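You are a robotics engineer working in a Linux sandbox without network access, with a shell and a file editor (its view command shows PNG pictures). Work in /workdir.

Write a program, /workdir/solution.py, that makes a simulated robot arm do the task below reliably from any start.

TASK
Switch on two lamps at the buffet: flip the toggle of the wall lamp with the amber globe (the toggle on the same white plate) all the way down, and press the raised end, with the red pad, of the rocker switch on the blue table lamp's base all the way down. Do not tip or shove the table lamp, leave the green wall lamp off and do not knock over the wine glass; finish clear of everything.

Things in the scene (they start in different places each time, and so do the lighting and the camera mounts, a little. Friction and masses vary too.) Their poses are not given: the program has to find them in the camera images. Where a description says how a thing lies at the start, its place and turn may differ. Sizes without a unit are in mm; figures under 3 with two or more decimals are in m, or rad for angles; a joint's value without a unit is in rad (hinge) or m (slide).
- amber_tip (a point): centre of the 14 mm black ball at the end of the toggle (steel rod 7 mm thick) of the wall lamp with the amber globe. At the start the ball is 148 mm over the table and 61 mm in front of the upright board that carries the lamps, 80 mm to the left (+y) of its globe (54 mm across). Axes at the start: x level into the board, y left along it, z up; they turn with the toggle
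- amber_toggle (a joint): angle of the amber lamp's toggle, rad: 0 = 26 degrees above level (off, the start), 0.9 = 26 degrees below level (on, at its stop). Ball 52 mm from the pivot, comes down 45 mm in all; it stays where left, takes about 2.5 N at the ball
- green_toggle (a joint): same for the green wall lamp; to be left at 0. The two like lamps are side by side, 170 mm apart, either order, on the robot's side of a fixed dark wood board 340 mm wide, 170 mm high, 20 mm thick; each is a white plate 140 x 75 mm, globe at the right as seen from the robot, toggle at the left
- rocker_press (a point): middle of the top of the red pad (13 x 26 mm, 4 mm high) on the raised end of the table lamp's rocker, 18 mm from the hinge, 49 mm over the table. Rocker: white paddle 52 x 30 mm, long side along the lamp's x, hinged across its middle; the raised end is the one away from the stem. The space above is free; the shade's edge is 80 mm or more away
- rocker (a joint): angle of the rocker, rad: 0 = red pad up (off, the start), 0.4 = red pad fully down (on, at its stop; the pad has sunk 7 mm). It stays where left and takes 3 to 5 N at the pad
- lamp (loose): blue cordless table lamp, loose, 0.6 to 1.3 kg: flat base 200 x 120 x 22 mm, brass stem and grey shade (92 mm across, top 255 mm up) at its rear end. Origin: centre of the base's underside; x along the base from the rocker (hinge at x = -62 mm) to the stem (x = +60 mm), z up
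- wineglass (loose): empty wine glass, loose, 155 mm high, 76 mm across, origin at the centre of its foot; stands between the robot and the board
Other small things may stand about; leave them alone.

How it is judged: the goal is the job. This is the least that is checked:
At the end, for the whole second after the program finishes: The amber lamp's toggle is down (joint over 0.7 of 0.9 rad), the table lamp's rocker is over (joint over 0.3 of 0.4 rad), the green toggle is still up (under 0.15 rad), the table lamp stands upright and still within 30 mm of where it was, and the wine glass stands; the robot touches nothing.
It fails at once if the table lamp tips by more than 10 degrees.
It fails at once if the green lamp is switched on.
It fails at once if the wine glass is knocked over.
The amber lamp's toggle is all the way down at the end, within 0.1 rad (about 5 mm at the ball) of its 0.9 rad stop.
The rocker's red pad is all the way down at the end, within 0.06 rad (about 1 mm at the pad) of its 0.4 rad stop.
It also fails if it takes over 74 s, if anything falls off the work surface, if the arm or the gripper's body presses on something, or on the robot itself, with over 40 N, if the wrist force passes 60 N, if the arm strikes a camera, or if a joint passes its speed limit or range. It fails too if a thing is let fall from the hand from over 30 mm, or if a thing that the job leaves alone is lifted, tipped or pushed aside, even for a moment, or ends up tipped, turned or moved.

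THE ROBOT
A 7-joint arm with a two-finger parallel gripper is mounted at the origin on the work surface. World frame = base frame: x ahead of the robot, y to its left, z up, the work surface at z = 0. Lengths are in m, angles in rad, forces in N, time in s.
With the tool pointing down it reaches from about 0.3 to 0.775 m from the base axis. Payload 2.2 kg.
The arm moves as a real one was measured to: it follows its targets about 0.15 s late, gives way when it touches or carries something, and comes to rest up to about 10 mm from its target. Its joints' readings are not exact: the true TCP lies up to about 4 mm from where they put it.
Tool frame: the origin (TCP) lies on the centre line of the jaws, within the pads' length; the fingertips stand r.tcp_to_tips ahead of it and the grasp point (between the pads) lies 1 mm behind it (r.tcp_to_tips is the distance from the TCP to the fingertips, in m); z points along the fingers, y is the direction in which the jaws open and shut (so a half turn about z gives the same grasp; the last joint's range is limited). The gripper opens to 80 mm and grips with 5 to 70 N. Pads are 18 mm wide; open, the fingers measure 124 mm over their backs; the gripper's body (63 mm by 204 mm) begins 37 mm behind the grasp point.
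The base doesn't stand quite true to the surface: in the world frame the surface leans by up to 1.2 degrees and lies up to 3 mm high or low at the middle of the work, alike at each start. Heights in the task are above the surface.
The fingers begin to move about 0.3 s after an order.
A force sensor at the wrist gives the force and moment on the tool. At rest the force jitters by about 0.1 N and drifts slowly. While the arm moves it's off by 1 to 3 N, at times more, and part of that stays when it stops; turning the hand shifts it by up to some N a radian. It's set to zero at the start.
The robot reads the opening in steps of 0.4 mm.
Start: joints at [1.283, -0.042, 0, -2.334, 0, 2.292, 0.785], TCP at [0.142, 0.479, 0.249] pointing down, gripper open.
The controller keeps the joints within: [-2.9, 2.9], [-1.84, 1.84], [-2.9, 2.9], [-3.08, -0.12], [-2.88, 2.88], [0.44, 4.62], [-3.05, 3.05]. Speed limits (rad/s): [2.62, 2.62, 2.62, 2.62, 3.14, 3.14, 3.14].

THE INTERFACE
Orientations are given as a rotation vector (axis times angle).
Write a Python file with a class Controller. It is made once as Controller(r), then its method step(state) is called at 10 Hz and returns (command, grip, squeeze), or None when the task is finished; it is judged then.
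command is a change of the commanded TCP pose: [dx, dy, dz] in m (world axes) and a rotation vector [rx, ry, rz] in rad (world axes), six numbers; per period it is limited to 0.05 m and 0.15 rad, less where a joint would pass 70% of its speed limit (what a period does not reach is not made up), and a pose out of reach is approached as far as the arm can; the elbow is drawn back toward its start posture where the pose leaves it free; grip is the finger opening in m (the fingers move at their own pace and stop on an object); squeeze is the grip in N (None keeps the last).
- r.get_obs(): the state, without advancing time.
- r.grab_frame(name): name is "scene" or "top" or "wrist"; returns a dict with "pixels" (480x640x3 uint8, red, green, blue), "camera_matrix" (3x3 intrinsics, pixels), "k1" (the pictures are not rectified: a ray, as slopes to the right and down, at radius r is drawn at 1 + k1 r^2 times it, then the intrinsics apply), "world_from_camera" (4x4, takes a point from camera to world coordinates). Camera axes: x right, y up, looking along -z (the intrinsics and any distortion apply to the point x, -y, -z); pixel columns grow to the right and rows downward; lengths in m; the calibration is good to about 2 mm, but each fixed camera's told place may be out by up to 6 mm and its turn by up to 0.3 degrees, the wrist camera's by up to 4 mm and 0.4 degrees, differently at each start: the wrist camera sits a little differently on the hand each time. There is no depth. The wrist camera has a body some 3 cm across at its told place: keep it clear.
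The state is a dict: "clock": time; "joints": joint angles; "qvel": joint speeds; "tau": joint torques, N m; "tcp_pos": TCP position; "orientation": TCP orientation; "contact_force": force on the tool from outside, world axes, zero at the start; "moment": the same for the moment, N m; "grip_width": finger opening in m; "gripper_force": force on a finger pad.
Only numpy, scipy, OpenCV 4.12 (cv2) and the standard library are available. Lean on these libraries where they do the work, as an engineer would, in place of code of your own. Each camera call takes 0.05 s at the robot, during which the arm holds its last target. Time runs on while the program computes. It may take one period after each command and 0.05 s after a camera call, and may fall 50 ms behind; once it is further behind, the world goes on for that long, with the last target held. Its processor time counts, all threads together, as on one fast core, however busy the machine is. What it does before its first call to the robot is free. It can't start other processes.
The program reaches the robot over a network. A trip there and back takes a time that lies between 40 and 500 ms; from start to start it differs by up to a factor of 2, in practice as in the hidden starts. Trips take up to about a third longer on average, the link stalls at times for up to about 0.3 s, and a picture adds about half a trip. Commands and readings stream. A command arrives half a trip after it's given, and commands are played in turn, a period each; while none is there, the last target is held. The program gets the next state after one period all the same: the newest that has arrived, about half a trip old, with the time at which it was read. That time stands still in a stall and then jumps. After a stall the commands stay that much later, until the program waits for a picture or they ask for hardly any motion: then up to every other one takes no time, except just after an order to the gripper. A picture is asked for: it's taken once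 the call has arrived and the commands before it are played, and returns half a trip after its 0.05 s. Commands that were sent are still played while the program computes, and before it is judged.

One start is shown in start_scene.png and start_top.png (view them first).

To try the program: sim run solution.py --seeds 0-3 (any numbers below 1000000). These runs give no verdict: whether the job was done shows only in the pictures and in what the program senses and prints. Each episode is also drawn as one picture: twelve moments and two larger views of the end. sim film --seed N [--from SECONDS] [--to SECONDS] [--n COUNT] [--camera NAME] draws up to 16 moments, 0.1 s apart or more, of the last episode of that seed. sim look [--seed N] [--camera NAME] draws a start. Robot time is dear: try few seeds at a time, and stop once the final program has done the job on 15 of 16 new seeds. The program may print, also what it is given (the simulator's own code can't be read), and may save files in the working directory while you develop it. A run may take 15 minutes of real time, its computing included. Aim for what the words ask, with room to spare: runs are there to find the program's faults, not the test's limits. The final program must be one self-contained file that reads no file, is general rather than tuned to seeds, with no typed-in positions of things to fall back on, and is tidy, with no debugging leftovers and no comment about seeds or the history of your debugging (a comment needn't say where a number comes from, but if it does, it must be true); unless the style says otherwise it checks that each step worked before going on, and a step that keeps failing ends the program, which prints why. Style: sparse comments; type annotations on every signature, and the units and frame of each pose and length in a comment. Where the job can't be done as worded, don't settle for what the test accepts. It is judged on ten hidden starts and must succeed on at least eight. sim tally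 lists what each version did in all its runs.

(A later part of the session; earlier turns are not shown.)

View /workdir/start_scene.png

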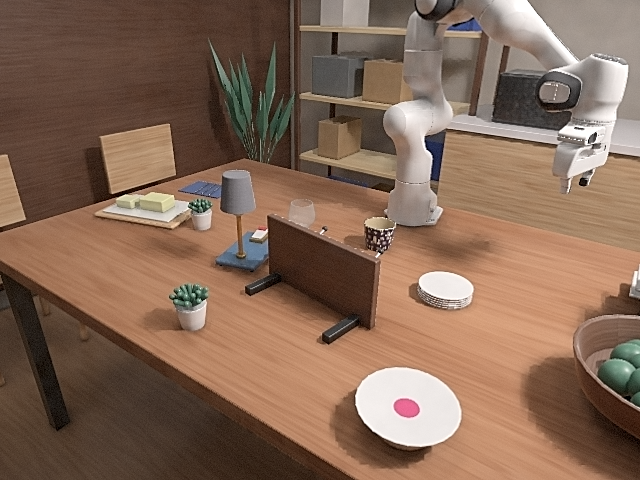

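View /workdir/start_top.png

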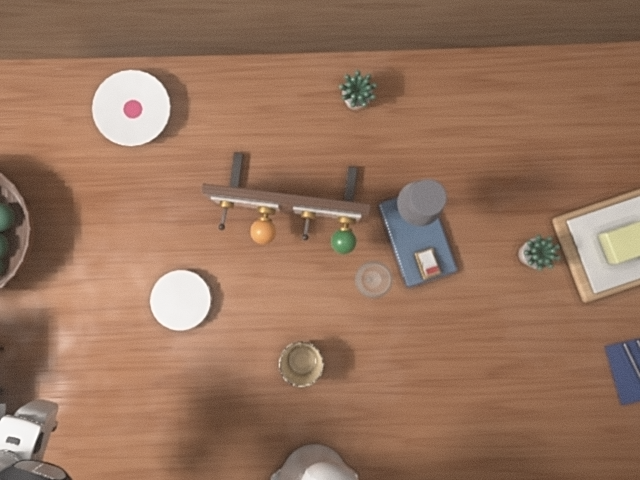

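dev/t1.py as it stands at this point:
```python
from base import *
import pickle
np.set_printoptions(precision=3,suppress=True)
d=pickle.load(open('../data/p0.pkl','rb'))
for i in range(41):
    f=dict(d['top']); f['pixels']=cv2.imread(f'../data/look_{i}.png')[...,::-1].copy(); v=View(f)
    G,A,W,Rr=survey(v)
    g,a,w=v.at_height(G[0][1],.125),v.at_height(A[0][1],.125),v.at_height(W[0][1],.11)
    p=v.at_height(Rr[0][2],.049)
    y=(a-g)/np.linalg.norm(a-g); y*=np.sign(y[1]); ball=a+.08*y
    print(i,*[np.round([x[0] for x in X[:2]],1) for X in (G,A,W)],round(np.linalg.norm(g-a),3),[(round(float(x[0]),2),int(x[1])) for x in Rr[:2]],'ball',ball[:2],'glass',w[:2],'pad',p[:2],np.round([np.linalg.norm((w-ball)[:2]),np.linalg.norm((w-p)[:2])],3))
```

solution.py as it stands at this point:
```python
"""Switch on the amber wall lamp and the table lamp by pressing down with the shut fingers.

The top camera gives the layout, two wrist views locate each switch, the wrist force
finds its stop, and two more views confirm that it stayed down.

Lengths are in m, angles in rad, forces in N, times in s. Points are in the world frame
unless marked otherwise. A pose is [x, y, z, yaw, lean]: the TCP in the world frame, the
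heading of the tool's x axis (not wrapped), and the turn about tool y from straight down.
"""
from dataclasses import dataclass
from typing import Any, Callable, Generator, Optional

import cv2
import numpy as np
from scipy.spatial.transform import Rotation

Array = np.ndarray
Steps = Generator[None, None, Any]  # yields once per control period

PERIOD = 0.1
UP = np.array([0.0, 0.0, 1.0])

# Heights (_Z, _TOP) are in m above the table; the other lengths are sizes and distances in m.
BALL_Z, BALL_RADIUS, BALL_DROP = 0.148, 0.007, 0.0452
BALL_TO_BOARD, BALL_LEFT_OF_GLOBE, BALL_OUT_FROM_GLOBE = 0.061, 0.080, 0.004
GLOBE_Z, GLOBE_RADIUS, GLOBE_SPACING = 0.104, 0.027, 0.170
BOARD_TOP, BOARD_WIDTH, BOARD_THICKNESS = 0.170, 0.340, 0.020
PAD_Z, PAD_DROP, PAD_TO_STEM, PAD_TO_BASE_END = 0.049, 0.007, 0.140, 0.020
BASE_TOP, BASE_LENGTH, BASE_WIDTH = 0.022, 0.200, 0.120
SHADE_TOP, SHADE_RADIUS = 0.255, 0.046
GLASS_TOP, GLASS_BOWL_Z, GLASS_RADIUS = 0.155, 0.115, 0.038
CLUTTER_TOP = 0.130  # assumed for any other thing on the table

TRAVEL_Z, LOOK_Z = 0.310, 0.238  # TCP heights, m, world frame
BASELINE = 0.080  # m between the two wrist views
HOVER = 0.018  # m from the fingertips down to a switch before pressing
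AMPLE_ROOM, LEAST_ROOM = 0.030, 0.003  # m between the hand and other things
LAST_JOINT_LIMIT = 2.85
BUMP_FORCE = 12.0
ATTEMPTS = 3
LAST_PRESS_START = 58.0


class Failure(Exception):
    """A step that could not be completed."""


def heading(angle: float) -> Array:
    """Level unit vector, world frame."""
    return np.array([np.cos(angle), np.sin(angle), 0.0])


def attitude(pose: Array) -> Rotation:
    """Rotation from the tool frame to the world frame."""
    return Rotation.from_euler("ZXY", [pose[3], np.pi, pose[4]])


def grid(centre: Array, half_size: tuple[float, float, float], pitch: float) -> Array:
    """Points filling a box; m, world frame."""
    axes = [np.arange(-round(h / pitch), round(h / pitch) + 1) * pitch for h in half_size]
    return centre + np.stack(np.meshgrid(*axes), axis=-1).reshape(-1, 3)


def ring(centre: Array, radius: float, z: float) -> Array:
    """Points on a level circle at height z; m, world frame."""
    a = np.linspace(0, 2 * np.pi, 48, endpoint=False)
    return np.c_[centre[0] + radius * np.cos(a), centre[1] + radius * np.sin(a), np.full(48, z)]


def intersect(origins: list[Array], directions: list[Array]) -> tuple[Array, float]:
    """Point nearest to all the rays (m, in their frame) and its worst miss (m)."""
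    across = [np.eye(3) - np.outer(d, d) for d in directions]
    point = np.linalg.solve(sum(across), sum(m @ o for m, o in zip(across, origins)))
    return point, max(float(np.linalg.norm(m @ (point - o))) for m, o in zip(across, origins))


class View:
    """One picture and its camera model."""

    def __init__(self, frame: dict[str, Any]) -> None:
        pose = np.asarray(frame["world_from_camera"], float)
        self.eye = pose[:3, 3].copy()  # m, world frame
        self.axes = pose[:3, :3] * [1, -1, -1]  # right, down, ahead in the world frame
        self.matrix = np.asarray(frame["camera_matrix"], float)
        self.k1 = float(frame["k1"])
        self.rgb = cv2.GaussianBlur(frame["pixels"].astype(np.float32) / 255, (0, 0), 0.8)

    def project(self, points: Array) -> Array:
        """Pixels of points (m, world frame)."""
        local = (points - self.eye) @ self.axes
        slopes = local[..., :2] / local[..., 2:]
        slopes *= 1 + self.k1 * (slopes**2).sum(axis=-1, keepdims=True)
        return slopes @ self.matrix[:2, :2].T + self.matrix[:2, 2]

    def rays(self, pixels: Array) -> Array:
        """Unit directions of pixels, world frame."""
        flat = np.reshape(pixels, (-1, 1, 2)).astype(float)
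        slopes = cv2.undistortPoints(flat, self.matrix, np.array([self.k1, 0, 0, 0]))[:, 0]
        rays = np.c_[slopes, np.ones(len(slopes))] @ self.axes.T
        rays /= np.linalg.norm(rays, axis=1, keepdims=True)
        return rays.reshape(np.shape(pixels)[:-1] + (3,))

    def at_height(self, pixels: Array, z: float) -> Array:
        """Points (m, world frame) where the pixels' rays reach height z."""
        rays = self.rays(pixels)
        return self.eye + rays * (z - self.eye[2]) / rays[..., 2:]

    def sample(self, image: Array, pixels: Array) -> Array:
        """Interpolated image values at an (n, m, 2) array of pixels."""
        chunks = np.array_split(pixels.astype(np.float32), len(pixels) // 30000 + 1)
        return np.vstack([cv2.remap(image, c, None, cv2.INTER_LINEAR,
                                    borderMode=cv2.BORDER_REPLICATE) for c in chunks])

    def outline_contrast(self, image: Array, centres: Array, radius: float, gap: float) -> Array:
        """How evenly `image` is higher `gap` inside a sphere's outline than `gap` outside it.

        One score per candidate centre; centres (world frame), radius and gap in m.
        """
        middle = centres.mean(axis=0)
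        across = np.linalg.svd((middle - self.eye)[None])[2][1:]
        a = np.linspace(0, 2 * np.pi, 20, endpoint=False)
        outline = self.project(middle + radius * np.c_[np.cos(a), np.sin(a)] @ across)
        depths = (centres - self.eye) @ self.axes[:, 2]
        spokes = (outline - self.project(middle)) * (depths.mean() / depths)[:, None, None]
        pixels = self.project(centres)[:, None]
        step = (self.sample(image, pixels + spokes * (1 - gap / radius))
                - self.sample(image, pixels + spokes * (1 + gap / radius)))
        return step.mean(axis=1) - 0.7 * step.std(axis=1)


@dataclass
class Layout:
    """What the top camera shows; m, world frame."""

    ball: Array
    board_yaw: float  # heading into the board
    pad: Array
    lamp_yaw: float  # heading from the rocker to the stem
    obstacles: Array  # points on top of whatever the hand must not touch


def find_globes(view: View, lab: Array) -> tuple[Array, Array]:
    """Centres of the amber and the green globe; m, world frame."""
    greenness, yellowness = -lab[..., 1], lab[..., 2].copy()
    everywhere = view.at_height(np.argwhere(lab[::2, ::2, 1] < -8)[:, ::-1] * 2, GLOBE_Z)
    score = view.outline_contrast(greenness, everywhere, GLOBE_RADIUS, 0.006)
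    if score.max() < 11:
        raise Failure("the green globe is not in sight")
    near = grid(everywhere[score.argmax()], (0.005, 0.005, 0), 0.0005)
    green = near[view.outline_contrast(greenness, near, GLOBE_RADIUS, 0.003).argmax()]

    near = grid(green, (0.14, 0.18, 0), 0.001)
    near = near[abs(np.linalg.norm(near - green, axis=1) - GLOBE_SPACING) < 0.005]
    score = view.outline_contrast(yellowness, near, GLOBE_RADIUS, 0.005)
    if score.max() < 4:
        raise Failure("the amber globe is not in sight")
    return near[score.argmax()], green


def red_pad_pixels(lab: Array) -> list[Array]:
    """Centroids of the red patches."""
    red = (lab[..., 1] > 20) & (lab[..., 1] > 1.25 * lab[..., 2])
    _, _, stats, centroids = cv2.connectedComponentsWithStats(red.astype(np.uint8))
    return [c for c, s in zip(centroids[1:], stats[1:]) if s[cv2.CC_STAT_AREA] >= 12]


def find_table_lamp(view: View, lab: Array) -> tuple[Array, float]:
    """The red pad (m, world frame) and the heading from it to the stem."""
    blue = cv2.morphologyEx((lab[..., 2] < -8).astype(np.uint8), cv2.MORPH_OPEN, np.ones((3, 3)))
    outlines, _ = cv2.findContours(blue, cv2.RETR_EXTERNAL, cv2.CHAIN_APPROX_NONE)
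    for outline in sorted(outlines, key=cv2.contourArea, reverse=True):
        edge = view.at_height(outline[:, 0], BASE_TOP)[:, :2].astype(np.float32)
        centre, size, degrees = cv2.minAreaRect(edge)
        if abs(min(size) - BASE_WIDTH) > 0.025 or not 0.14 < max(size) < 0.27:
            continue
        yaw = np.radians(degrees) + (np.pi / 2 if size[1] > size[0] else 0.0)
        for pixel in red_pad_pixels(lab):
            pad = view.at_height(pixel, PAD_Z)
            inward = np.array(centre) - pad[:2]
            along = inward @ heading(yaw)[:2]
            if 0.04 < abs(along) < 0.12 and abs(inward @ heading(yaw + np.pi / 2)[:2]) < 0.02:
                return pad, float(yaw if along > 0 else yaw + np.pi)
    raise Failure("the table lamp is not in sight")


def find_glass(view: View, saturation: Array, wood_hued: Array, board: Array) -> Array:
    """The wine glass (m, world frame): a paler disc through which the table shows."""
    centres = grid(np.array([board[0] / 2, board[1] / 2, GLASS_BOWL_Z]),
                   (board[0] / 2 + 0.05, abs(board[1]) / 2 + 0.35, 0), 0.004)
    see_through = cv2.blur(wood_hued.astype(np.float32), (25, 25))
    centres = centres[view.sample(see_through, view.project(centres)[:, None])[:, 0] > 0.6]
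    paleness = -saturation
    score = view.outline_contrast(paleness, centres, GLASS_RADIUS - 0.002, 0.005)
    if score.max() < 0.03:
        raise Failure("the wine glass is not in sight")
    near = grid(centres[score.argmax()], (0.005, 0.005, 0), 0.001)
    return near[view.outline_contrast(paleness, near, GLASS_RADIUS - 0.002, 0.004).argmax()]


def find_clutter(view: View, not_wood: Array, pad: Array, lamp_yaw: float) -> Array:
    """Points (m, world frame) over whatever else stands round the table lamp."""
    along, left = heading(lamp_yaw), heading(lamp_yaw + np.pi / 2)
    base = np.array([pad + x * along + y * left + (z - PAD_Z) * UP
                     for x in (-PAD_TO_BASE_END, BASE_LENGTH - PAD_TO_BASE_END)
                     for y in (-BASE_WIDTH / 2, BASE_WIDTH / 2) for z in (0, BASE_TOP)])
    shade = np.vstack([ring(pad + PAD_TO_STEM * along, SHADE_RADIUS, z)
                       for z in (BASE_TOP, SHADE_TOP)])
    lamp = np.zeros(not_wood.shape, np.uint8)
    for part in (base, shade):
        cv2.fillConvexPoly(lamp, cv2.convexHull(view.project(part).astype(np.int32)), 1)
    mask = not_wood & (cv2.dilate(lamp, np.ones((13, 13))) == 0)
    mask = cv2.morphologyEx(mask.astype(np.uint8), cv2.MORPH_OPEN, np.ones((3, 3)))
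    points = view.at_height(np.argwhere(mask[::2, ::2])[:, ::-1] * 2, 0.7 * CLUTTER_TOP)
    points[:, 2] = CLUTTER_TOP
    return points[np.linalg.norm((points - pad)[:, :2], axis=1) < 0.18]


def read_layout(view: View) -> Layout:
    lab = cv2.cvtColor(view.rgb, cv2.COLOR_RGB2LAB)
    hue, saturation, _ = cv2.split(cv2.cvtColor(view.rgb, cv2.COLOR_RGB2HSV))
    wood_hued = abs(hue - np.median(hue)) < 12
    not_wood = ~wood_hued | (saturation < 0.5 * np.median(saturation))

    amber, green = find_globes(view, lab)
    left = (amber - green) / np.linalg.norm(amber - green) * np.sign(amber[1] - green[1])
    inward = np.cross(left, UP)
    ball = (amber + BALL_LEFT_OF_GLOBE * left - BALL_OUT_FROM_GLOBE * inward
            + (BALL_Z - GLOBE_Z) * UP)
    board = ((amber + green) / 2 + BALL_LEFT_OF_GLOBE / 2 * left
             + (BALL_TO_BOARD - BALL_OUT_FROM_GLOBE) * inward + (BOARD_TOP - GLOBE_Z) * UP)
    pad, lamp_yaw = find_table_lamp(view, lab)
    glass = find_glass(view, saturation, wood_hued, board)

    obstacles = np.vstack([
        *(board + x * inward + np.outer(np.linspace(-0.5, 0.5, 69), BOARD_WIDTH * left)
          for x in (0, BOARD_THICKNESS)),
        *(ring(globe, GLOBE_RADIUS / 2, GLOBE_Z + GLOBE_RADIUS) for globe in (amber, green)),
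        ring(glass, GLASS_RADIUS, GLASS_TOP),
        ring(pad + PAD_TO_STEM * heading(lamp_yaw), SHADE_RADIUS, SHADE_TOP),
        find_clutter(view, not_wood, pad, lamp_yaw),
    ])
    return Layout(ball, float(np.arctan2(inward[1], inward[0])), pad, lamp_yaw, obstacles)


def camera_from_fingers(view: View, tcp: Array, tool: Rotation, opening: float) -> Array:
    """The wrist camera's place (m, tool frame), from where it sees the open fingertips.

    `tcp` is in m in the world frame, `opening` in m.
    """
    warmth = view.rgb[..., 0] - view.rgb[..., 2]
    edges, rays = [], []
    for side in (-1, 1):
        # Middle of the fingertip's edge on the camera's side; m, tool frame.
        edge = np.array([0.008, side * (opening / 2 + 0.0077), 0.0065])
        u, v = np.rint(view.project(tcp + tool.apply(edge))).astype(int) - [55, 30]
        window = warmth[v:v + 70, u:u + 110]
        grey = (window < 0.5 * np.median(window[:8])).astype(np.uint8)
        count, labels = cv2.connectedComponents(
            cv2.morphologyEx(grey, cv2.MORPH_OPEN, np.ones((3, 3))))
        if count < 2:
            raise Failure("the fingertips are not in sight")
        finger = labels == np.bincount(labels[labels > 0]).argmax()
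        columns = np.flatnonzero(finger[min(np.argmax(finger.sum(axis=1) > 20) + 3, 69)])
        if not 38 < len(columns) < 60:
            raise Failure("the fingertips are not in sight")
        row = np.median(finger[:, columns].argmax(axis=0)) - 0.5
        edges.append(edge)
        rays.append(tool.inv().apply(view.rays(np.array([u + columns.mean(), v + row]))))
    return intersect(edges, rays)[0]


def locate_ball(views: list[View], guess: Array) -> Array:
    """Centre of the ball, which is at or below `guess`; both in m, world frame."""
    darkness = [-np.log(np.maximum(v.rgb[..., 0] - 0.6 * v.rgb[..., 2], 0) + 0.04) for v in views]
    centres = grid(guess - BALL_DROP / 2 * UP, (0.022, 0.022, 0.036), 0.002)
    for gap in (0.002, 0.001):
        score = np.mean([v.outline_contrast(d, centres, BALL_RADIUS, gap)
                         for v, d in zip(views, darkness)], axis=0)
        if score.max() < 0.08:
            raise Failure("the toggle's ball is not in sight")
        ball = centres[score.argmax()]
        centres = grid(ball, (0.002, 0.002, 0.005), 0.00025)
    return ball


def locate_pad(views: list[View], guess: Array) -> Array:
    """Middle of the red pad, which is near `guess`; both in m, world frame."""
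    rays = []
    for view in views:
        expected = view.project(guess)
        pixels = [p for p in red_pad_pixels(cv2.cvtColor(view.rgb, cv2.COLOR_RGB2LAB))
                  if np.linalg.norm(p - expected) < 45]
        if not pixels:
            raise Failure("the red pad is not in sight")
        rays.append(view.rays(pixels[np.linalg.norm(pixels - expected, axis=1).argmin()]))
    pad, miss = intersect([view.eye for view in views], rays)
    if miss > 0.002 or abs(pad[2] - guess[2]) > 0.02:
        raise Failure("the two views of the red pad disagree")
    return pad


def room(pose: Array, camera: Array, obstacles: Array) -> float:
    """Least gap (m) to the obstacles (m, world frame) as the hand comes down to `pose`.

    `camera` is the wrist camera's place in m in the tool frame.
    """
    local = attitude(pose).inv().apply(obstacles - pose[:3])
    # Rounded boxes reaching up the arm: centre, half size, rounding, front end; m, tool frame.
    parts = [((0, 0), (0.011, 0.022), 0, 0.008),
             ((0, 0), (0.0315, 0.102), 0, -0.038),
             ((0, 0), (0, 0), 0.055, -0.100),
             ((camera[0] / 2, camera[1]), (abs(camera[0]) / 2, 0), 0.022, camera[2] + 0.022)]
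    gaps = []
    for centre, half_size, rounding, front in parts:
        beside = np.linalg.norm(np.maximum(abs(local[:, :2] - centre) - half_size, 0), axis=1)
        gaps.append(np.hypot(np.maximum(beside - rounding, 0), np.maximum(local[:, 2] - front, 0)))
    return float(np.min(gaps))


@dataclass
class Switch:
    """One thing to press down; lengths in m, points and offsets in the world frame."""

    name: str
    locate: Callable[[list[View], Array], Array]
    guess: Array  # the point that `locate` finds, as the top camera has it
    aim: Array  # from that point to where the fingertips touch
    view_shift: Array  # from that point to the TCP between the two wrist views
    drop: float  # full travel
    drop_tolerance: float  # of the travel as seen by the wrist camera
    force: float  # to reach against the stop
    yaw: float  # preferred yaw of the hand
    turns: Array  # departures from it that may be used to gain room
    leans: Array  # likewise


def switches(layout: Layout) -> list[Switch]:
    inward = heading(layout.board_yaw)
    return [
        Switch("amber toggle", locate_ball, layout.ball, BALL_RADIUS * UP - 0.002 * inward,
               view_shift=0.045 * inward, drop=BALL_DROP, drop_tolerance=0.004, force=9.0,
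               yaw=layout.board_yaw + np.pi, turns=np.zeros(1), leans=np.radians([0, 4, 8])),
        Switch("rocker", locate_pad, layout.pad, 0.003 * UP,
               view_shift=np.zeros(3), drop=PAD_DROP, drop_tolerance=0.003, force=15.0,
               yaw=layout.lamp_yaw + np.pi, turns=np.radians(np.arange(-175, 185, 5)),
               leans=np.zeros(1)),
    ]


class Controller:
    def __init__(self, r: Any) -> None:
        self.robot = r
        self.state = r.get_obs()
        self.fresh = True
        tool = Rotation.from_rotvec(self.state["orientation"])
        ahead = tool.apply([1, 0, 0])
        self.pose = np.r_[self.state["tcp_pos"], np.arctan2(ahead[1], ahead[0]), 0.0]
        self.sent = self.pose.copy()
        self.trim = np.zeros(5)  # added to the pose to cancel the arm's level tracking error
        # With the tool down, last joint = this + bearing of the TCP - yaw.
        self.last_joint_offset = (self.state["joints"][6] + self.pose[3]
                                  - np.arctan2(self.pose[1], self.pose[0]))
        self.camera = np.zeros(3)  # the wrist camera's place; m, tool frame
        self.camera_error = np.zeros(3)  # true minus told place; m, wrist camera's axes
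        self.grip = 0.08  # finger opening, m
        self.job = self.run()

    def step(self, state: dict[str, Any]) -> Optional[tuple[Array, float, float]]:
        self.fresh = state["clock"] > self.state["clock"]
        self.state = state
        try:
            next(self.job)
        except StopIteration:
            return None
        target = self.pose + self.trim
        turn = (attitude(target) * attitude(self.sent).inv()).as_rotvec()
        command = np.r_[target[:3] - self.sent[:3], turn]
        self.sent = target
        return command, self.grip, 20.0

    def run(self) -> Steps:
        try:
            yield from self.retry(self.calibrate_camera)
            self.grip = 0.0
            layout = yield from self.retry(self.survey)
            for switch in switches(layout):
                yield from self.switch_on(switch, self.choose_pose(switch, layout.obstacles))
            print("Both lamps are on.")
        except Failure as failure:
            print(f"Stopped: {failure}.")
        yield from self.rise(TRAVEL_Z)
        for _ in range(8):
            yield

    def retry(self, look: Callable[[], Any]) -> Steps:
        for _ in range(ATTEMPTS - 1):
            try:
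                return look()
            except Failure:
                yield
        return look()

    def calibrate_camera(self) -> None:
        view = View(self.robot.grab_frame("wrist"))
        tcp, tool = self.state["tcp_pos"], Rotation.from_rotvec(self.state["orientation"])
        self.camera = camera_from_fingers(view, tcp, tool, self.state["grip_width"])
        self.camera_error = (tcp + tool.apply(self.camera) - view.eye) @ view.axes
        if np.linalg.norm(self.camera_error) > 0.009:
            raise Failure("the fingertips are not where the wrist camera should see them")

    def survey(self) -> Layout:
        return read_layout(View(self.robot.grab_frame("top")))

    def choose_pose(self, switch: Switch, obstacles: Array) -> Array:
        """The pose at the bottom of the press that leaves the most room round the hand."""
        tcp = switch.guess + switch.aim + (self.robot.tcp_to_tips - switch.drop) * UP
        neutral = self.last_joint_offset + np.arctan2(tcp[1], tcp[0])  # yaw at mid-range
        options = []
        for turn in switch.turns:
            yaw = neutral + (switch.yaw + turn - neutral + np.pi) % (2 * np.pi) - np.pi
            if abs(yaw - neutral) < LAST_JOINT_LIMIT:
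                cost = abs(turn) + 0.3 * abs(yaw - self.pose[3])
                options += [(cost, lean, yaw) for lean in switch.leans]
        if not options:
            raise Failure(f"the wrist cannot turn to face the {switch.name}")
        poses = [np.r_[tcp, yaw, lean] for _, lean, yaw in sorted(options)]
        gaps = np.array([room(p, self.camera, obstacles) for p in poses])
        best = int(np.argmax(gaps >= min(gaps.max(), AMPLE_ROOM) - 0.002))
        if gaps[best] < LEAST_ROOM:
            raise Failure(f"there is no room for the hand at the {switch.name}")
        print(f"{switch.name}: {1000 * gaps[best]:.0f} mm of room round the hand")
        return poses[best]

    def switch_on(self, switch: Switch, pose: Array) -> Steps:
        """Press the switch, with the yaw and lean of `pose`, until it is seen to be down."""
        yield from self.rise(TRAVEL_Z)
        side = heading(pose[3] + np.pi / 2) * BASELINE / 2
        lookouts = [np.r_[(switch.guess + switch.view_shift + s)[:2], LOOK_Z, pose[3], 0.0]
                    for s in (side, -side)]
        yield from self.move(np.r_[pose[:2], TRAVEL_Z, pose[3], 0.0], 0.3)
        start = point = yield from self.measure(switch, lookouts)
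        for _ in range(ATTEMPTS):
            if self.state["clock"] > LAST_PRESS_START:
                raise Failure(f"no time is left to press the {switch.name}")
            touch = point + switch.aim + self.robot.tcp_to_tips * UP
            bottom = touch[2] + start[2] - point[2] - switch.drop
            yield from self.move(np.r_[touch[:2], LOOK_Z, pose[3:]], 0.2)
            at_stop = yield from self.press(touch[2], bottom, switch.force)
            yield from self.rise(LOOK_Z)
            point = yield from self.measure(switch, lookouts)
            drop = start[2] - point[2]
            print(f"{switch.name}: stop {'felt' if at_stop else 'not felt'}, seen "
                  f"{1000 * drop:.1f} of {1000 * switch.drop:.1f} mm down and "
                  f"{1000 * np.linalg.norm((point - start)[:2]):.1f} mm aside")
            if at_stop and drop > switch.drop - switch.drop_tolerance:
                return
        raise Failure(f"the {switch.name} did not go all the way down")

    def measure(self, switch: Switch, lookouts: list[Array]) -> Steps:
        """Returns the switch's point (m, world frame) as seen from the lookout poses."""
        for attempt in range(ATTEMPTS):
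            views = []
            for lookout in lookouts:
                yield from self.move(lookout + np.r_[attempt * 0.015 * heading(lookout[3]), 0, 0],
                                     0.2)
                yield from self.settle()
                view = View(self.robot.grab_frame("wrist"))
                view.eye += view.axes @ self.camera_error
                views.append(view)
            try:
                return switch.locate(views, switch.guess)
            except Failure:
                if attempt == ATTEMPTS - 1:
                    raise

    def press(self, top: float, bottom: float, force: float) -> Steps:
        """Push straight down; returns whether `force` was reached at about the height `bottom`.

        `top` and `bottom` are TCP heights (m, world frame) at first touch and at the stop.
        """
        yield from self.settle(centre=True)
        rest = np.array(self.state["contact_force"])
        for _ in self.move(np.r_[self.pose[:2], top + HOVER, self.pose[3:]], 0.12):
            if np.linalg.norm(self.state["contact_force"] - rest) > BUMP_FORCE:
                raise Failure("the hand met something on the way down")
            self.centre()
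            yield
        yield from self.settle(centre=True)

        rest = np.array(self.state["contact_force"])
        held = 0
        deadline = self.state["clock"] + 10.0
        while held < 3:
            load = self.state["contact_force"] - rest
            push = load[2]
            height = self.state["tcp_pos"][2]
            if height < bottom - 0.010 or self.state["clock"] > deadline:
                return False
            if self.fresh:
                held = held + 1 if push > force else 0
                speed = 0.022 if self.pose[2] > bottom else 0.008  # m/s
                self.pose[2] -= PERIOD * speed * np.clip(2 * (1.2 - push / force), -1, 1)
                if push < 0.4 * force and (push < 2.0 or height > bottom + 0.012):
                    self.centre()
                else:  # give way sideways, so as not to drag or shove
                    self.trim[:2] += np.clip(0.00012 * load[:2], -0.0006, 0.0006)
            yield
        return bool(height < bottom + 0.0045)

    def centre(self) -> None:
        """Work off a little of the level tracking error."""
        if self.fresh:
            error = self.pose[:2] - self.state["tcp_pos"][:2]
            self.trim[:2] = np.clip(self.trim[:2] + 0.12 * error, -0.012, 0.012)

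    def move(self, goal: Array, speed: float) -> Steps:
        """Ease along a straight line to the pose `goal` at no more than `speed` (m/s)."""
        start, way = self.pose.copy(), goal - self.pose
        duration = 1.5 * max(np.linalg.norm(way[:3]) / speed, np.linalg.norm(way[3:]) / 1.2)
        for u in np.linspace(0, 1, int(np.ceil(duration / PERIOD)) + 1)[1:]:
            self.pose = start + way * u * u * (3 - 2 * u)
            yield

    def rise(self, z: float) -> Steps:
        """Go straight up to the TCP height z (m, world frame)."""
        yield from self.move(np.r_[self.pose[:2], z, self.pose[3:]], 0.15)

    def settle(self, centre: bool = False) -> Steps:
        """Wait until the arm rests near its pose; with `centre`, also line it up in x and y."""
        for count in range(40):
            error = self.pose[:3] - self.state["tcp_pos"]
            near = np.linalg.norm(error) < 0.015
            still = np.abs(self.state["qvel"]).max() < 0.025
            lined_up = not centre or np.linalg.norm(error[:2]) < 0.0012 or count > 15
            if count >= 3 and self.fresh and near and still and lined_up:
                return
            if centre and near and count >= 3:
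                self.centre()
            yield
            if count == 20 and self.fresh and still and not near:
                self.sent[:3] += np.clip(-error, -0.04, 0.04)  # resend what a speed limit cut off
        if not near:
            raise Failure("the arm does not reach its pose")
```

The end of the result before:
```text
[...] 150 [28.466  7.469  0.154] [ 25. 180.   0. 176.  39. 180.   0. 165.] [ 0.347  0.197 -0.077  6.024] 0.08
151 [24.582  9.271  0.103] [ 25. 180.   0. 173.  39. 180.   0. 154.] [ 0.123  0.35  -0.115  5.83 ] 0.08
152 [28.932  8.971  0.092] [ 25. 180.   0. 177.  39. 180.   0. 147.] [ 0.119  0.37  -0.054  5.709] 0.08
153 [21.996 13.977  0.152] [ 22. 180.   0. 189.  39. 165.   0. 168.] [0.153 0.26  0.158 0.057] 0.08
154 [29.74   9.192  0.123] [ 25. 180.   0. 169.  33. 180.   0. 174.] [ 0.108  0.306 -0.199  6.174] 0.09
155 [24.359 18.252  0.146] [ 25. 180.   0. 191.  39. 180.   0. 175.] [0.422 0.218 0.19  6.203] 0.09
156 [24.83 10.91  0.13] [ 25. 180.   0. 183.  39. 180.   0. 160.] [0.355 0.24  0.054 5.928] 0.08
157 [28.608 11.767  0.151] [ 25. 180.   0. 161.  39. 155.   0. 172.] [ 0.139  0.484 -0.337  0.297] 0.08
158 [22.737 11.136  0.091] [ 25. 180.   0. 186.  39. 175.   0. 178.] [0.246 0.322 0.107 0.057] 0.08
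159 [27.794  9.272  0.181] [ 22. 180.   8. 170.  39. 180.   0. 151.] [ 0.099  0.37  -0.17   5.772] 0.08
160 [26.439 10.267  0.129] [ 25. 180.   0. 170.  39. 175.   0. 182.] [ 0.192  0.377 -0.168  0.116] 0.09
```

```bash
cd /workdir; python3 -c "
import cv2,numpy as np
def t(i):
  k=i-41; m=cv2.imread(f'm{k//20}.png'); k%=20; return m[310*(k//4):310*(k//4+1),520*(k%4):520*(k%4+1)]
L=[45,61,82,102,133,79,139,47,54,95,106,130]
cv2.imwrite('a.png',np.vstack([np.hstack([t(i) for i in L[j:j+3]]) for j in range(0,12,3)]))
im=cv2.imread('data/look_45.png'); lab=cv2.cvtColor(cv2.GaussianBlur(im.astype(np.float32)/255,(0,0),.8),cv2.COLOR_BGR2LAB)
cv2.imwrite('b.png',cv2.resize(np.hstack([im,np.dstack([(lab[...,2]<-8)*255,(lab[...,2]<-4)*100,((lab[...,1]>20)&(lab[...,1]>1.25*lab[...,2]))*255]).astype(np.uint8)]),None,fx=1.5,fy=1.5))
"
```

View /workdir/a.png

View /workdir/b.png

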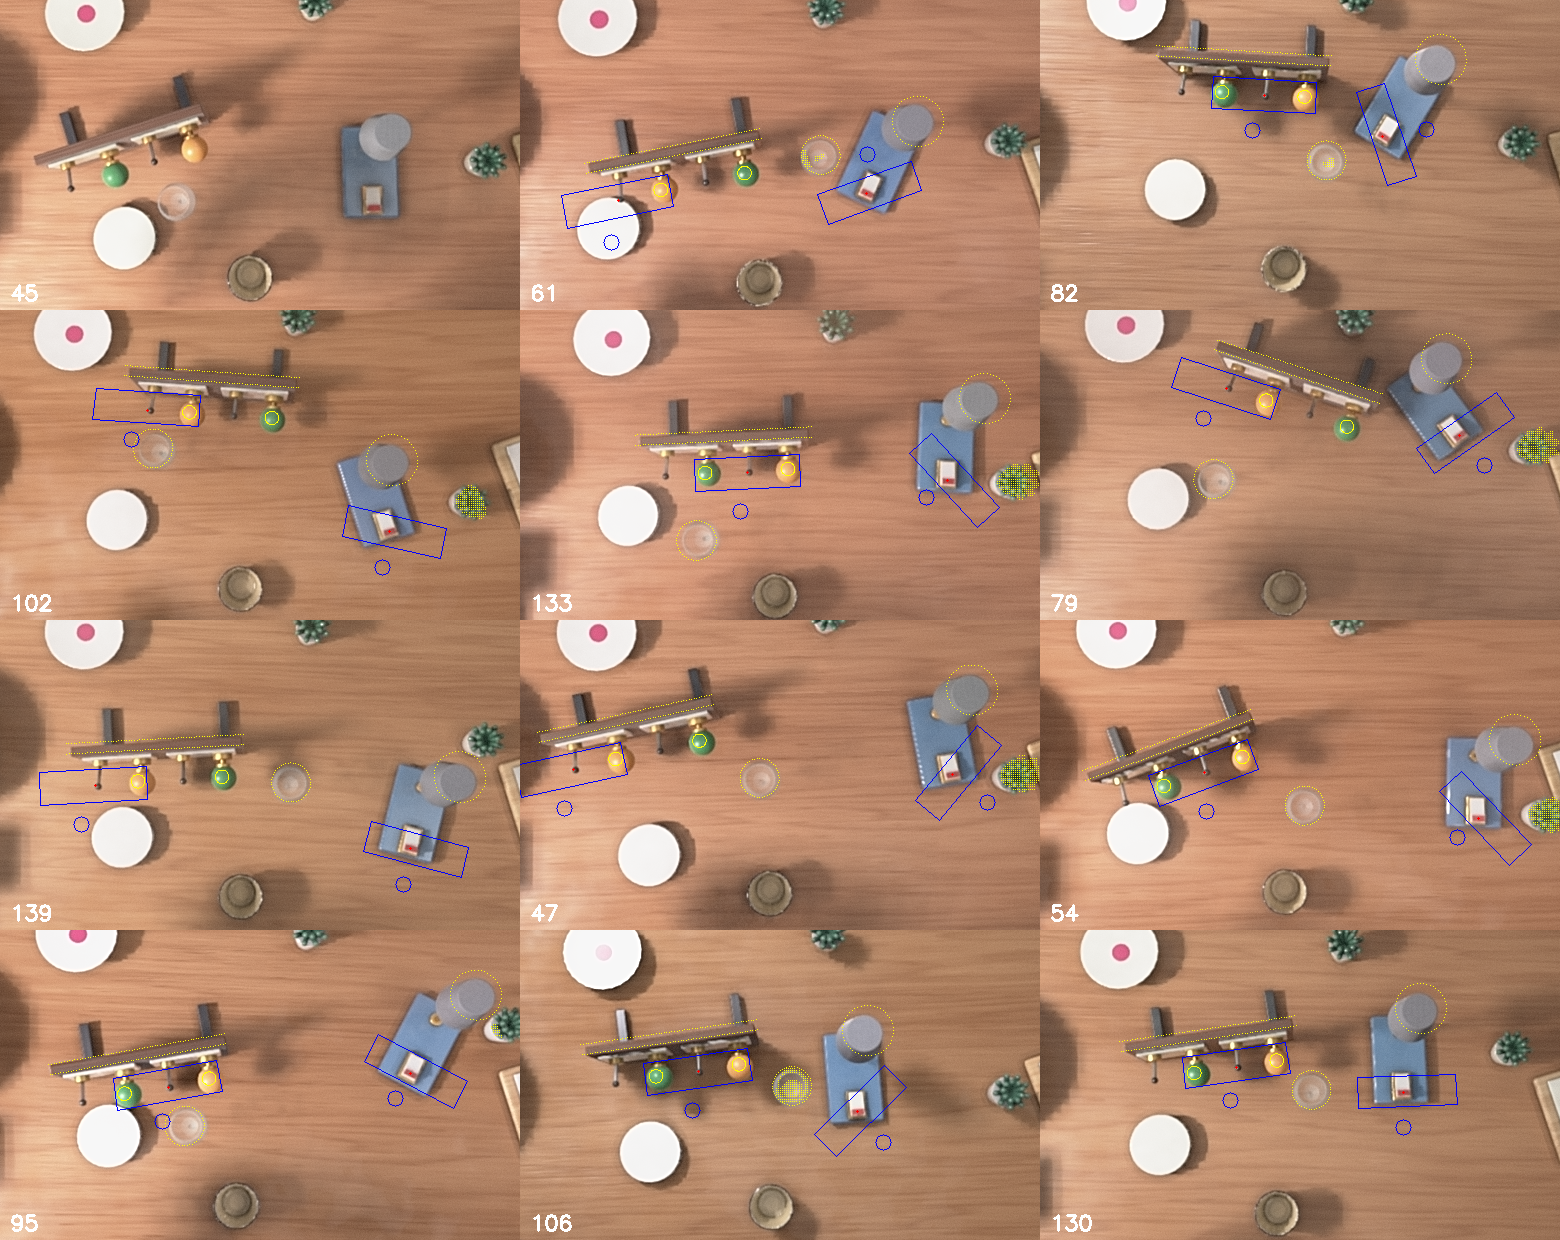

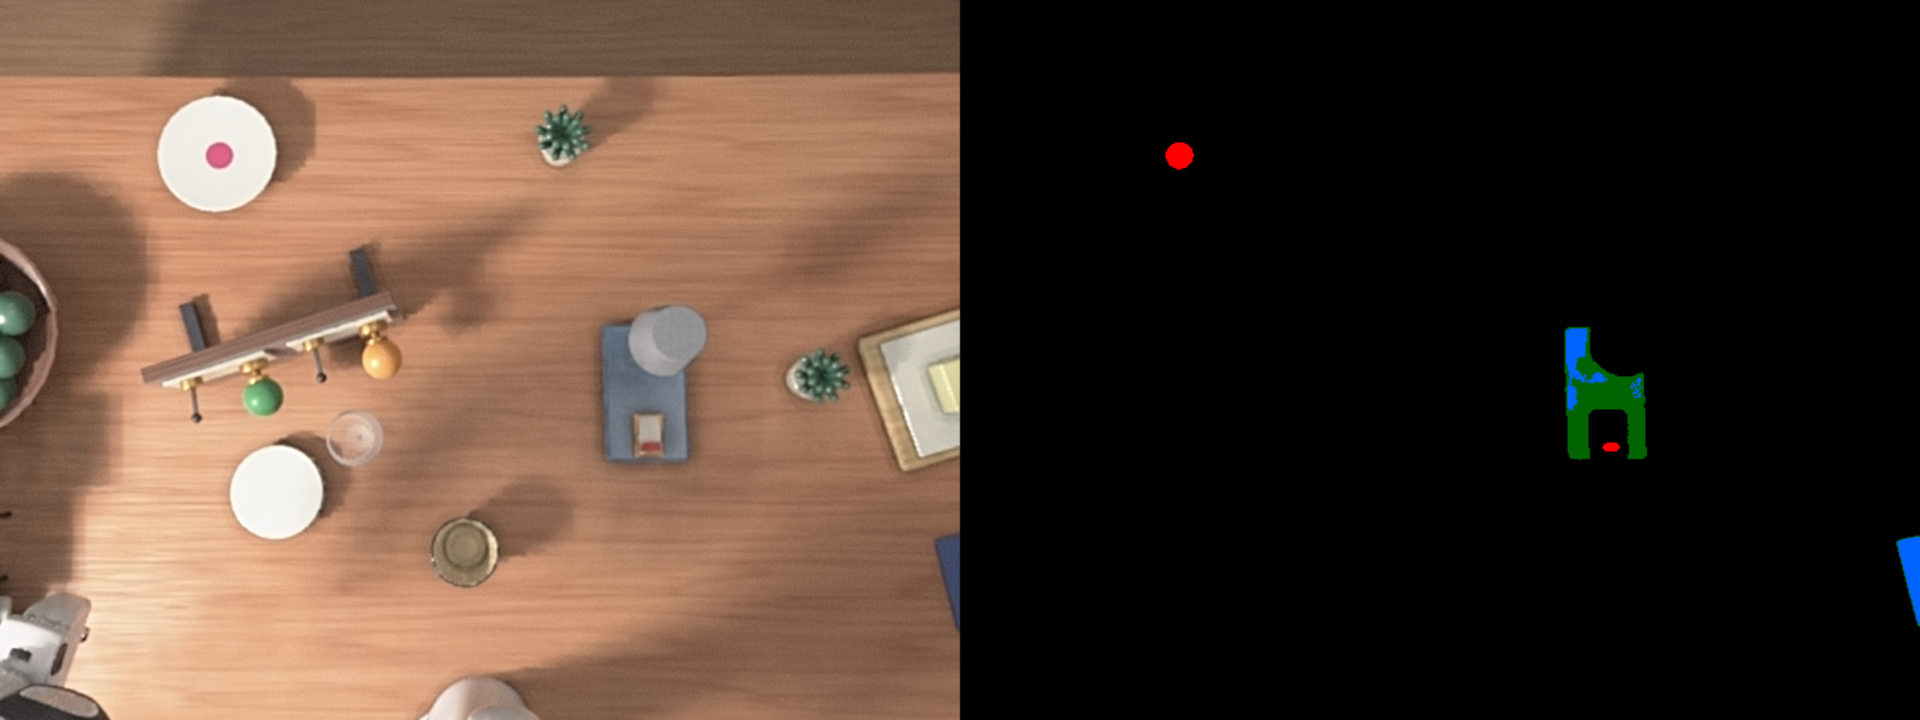

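```bash
cd /workdir; python3 - <<'E'
s=open('solution.py').read()
a=s.index('    blue = cv2.morphologyEx'); b=s.index('def find_glass')
s=s[:a]+'''    pads = [view.at_height(pixel, PAD_Z) for pixel in red_pad_pixels(lab)]
    fits = []
    for yellowness in (-12, -8, -5, -2, 1):  # glare can wash out the blue of the base
        blue = (lab[..., 2] < yellowness).astype(np.uint8)
        outlines, _ = cv2.findContours(cv2.morphologyEx(blue, cv2.MORPH_OPEN, np.ones((3, 3))),
                                       cv2.RETR_EXTERNAL, cv2.CHAIN_APPROX_SIMPLE)
        for outline in outlines:
            edge = view.at_height(outline[:, 0], BASE_TOP)[:, :2].astype(np.float32)
            centre, size, degrees = cv2.minAreaRect(edge)
            misfit = 2 * abs(min(size) - BASE_WIDTH) + abs(max(size) - BASE_LENGTH)
            yaw = np.radians(degrees) + (np.pi / 2 if size[1] > size[0] else 0.0)
            for pad in pads:
                along, aside = [(np.r_[centre, 0] - pad) @ heading(yaw + a) for a in (0, np.pi / 2)]
                if misfit < 0.08 and 0.04 < abs(along) < 0.12 and abs(aside) < 0.02:
                    fits.append((misfit + abs(aside), pad, yaw if along > 0 else yaw + np.pi))
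    if not fits:
        raise Failure("the table lamp is not in sight")
    _, pad, yaw = min(fits, key=lambda fit: fit[0])
    return pad, float(yaw)


'''+s[b:]
s=s.replace("(lab[..., 1] > 20) &","(lab[..., 1] > 16) &").replace("score.max() < 4:","score.max() < 3:")
open('solution.py','w').write(s)
E
cat > dev/t5.py <<'E'
import sys,pickle; sys.path.insert(0,'..')
import solution as S, numpy as np, cv2
d=pickle.load(open('../data/p0.pkl','rb'))
fg=S.find_glass
def fg2(*a):
    global G; G=fg(*a); return G
S.find_glass=fg2
T=[];A=[]
for i in range(160):
    f=dict(d['top']); f['pixels']=cv2.imread(f'../data/look_{i}.png')[...,::-1].copy(); v=S.View(f)
    L=S.read_layout(v); im=f['pixels'][...,::-1].copy()
    c=lambda p,w,h,a:cv2.warpAffine(im,cv2.getRotationMatrix2D(tuple(v.project(p)),-np.degrees(a),1)+np.c_[np.zeros((2,2)),np.array([w/2,h/2])-v.project(p)],(w,h))
    u=v.project(L.pad).astype(int); A.append(cv2.cvtColor(v.rgb,cv2.COLOR_RGB2LAB)[u[1],u[0],1])
    p=L.pad+.07*S.heading(L.lamp_yaw)
    T.append(np.hstack([np.vstack([c(G,50,50,0),c(L.ball,50,50,L.board_yaw)]),c(p,75,100,L.lamp_yaw)]))
print(np.sort(A)[:6])
cv2.imwrite('../a.png',np.vstack([np.hstack(T[j:j+16]) for j in range(0,160,16)]))
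E
cd dev; python3 t5.py
```

View /workdir/a.png

```text
[27.21875  28.921875 29.734375 29.859375 30.15625  30.5     ]
```

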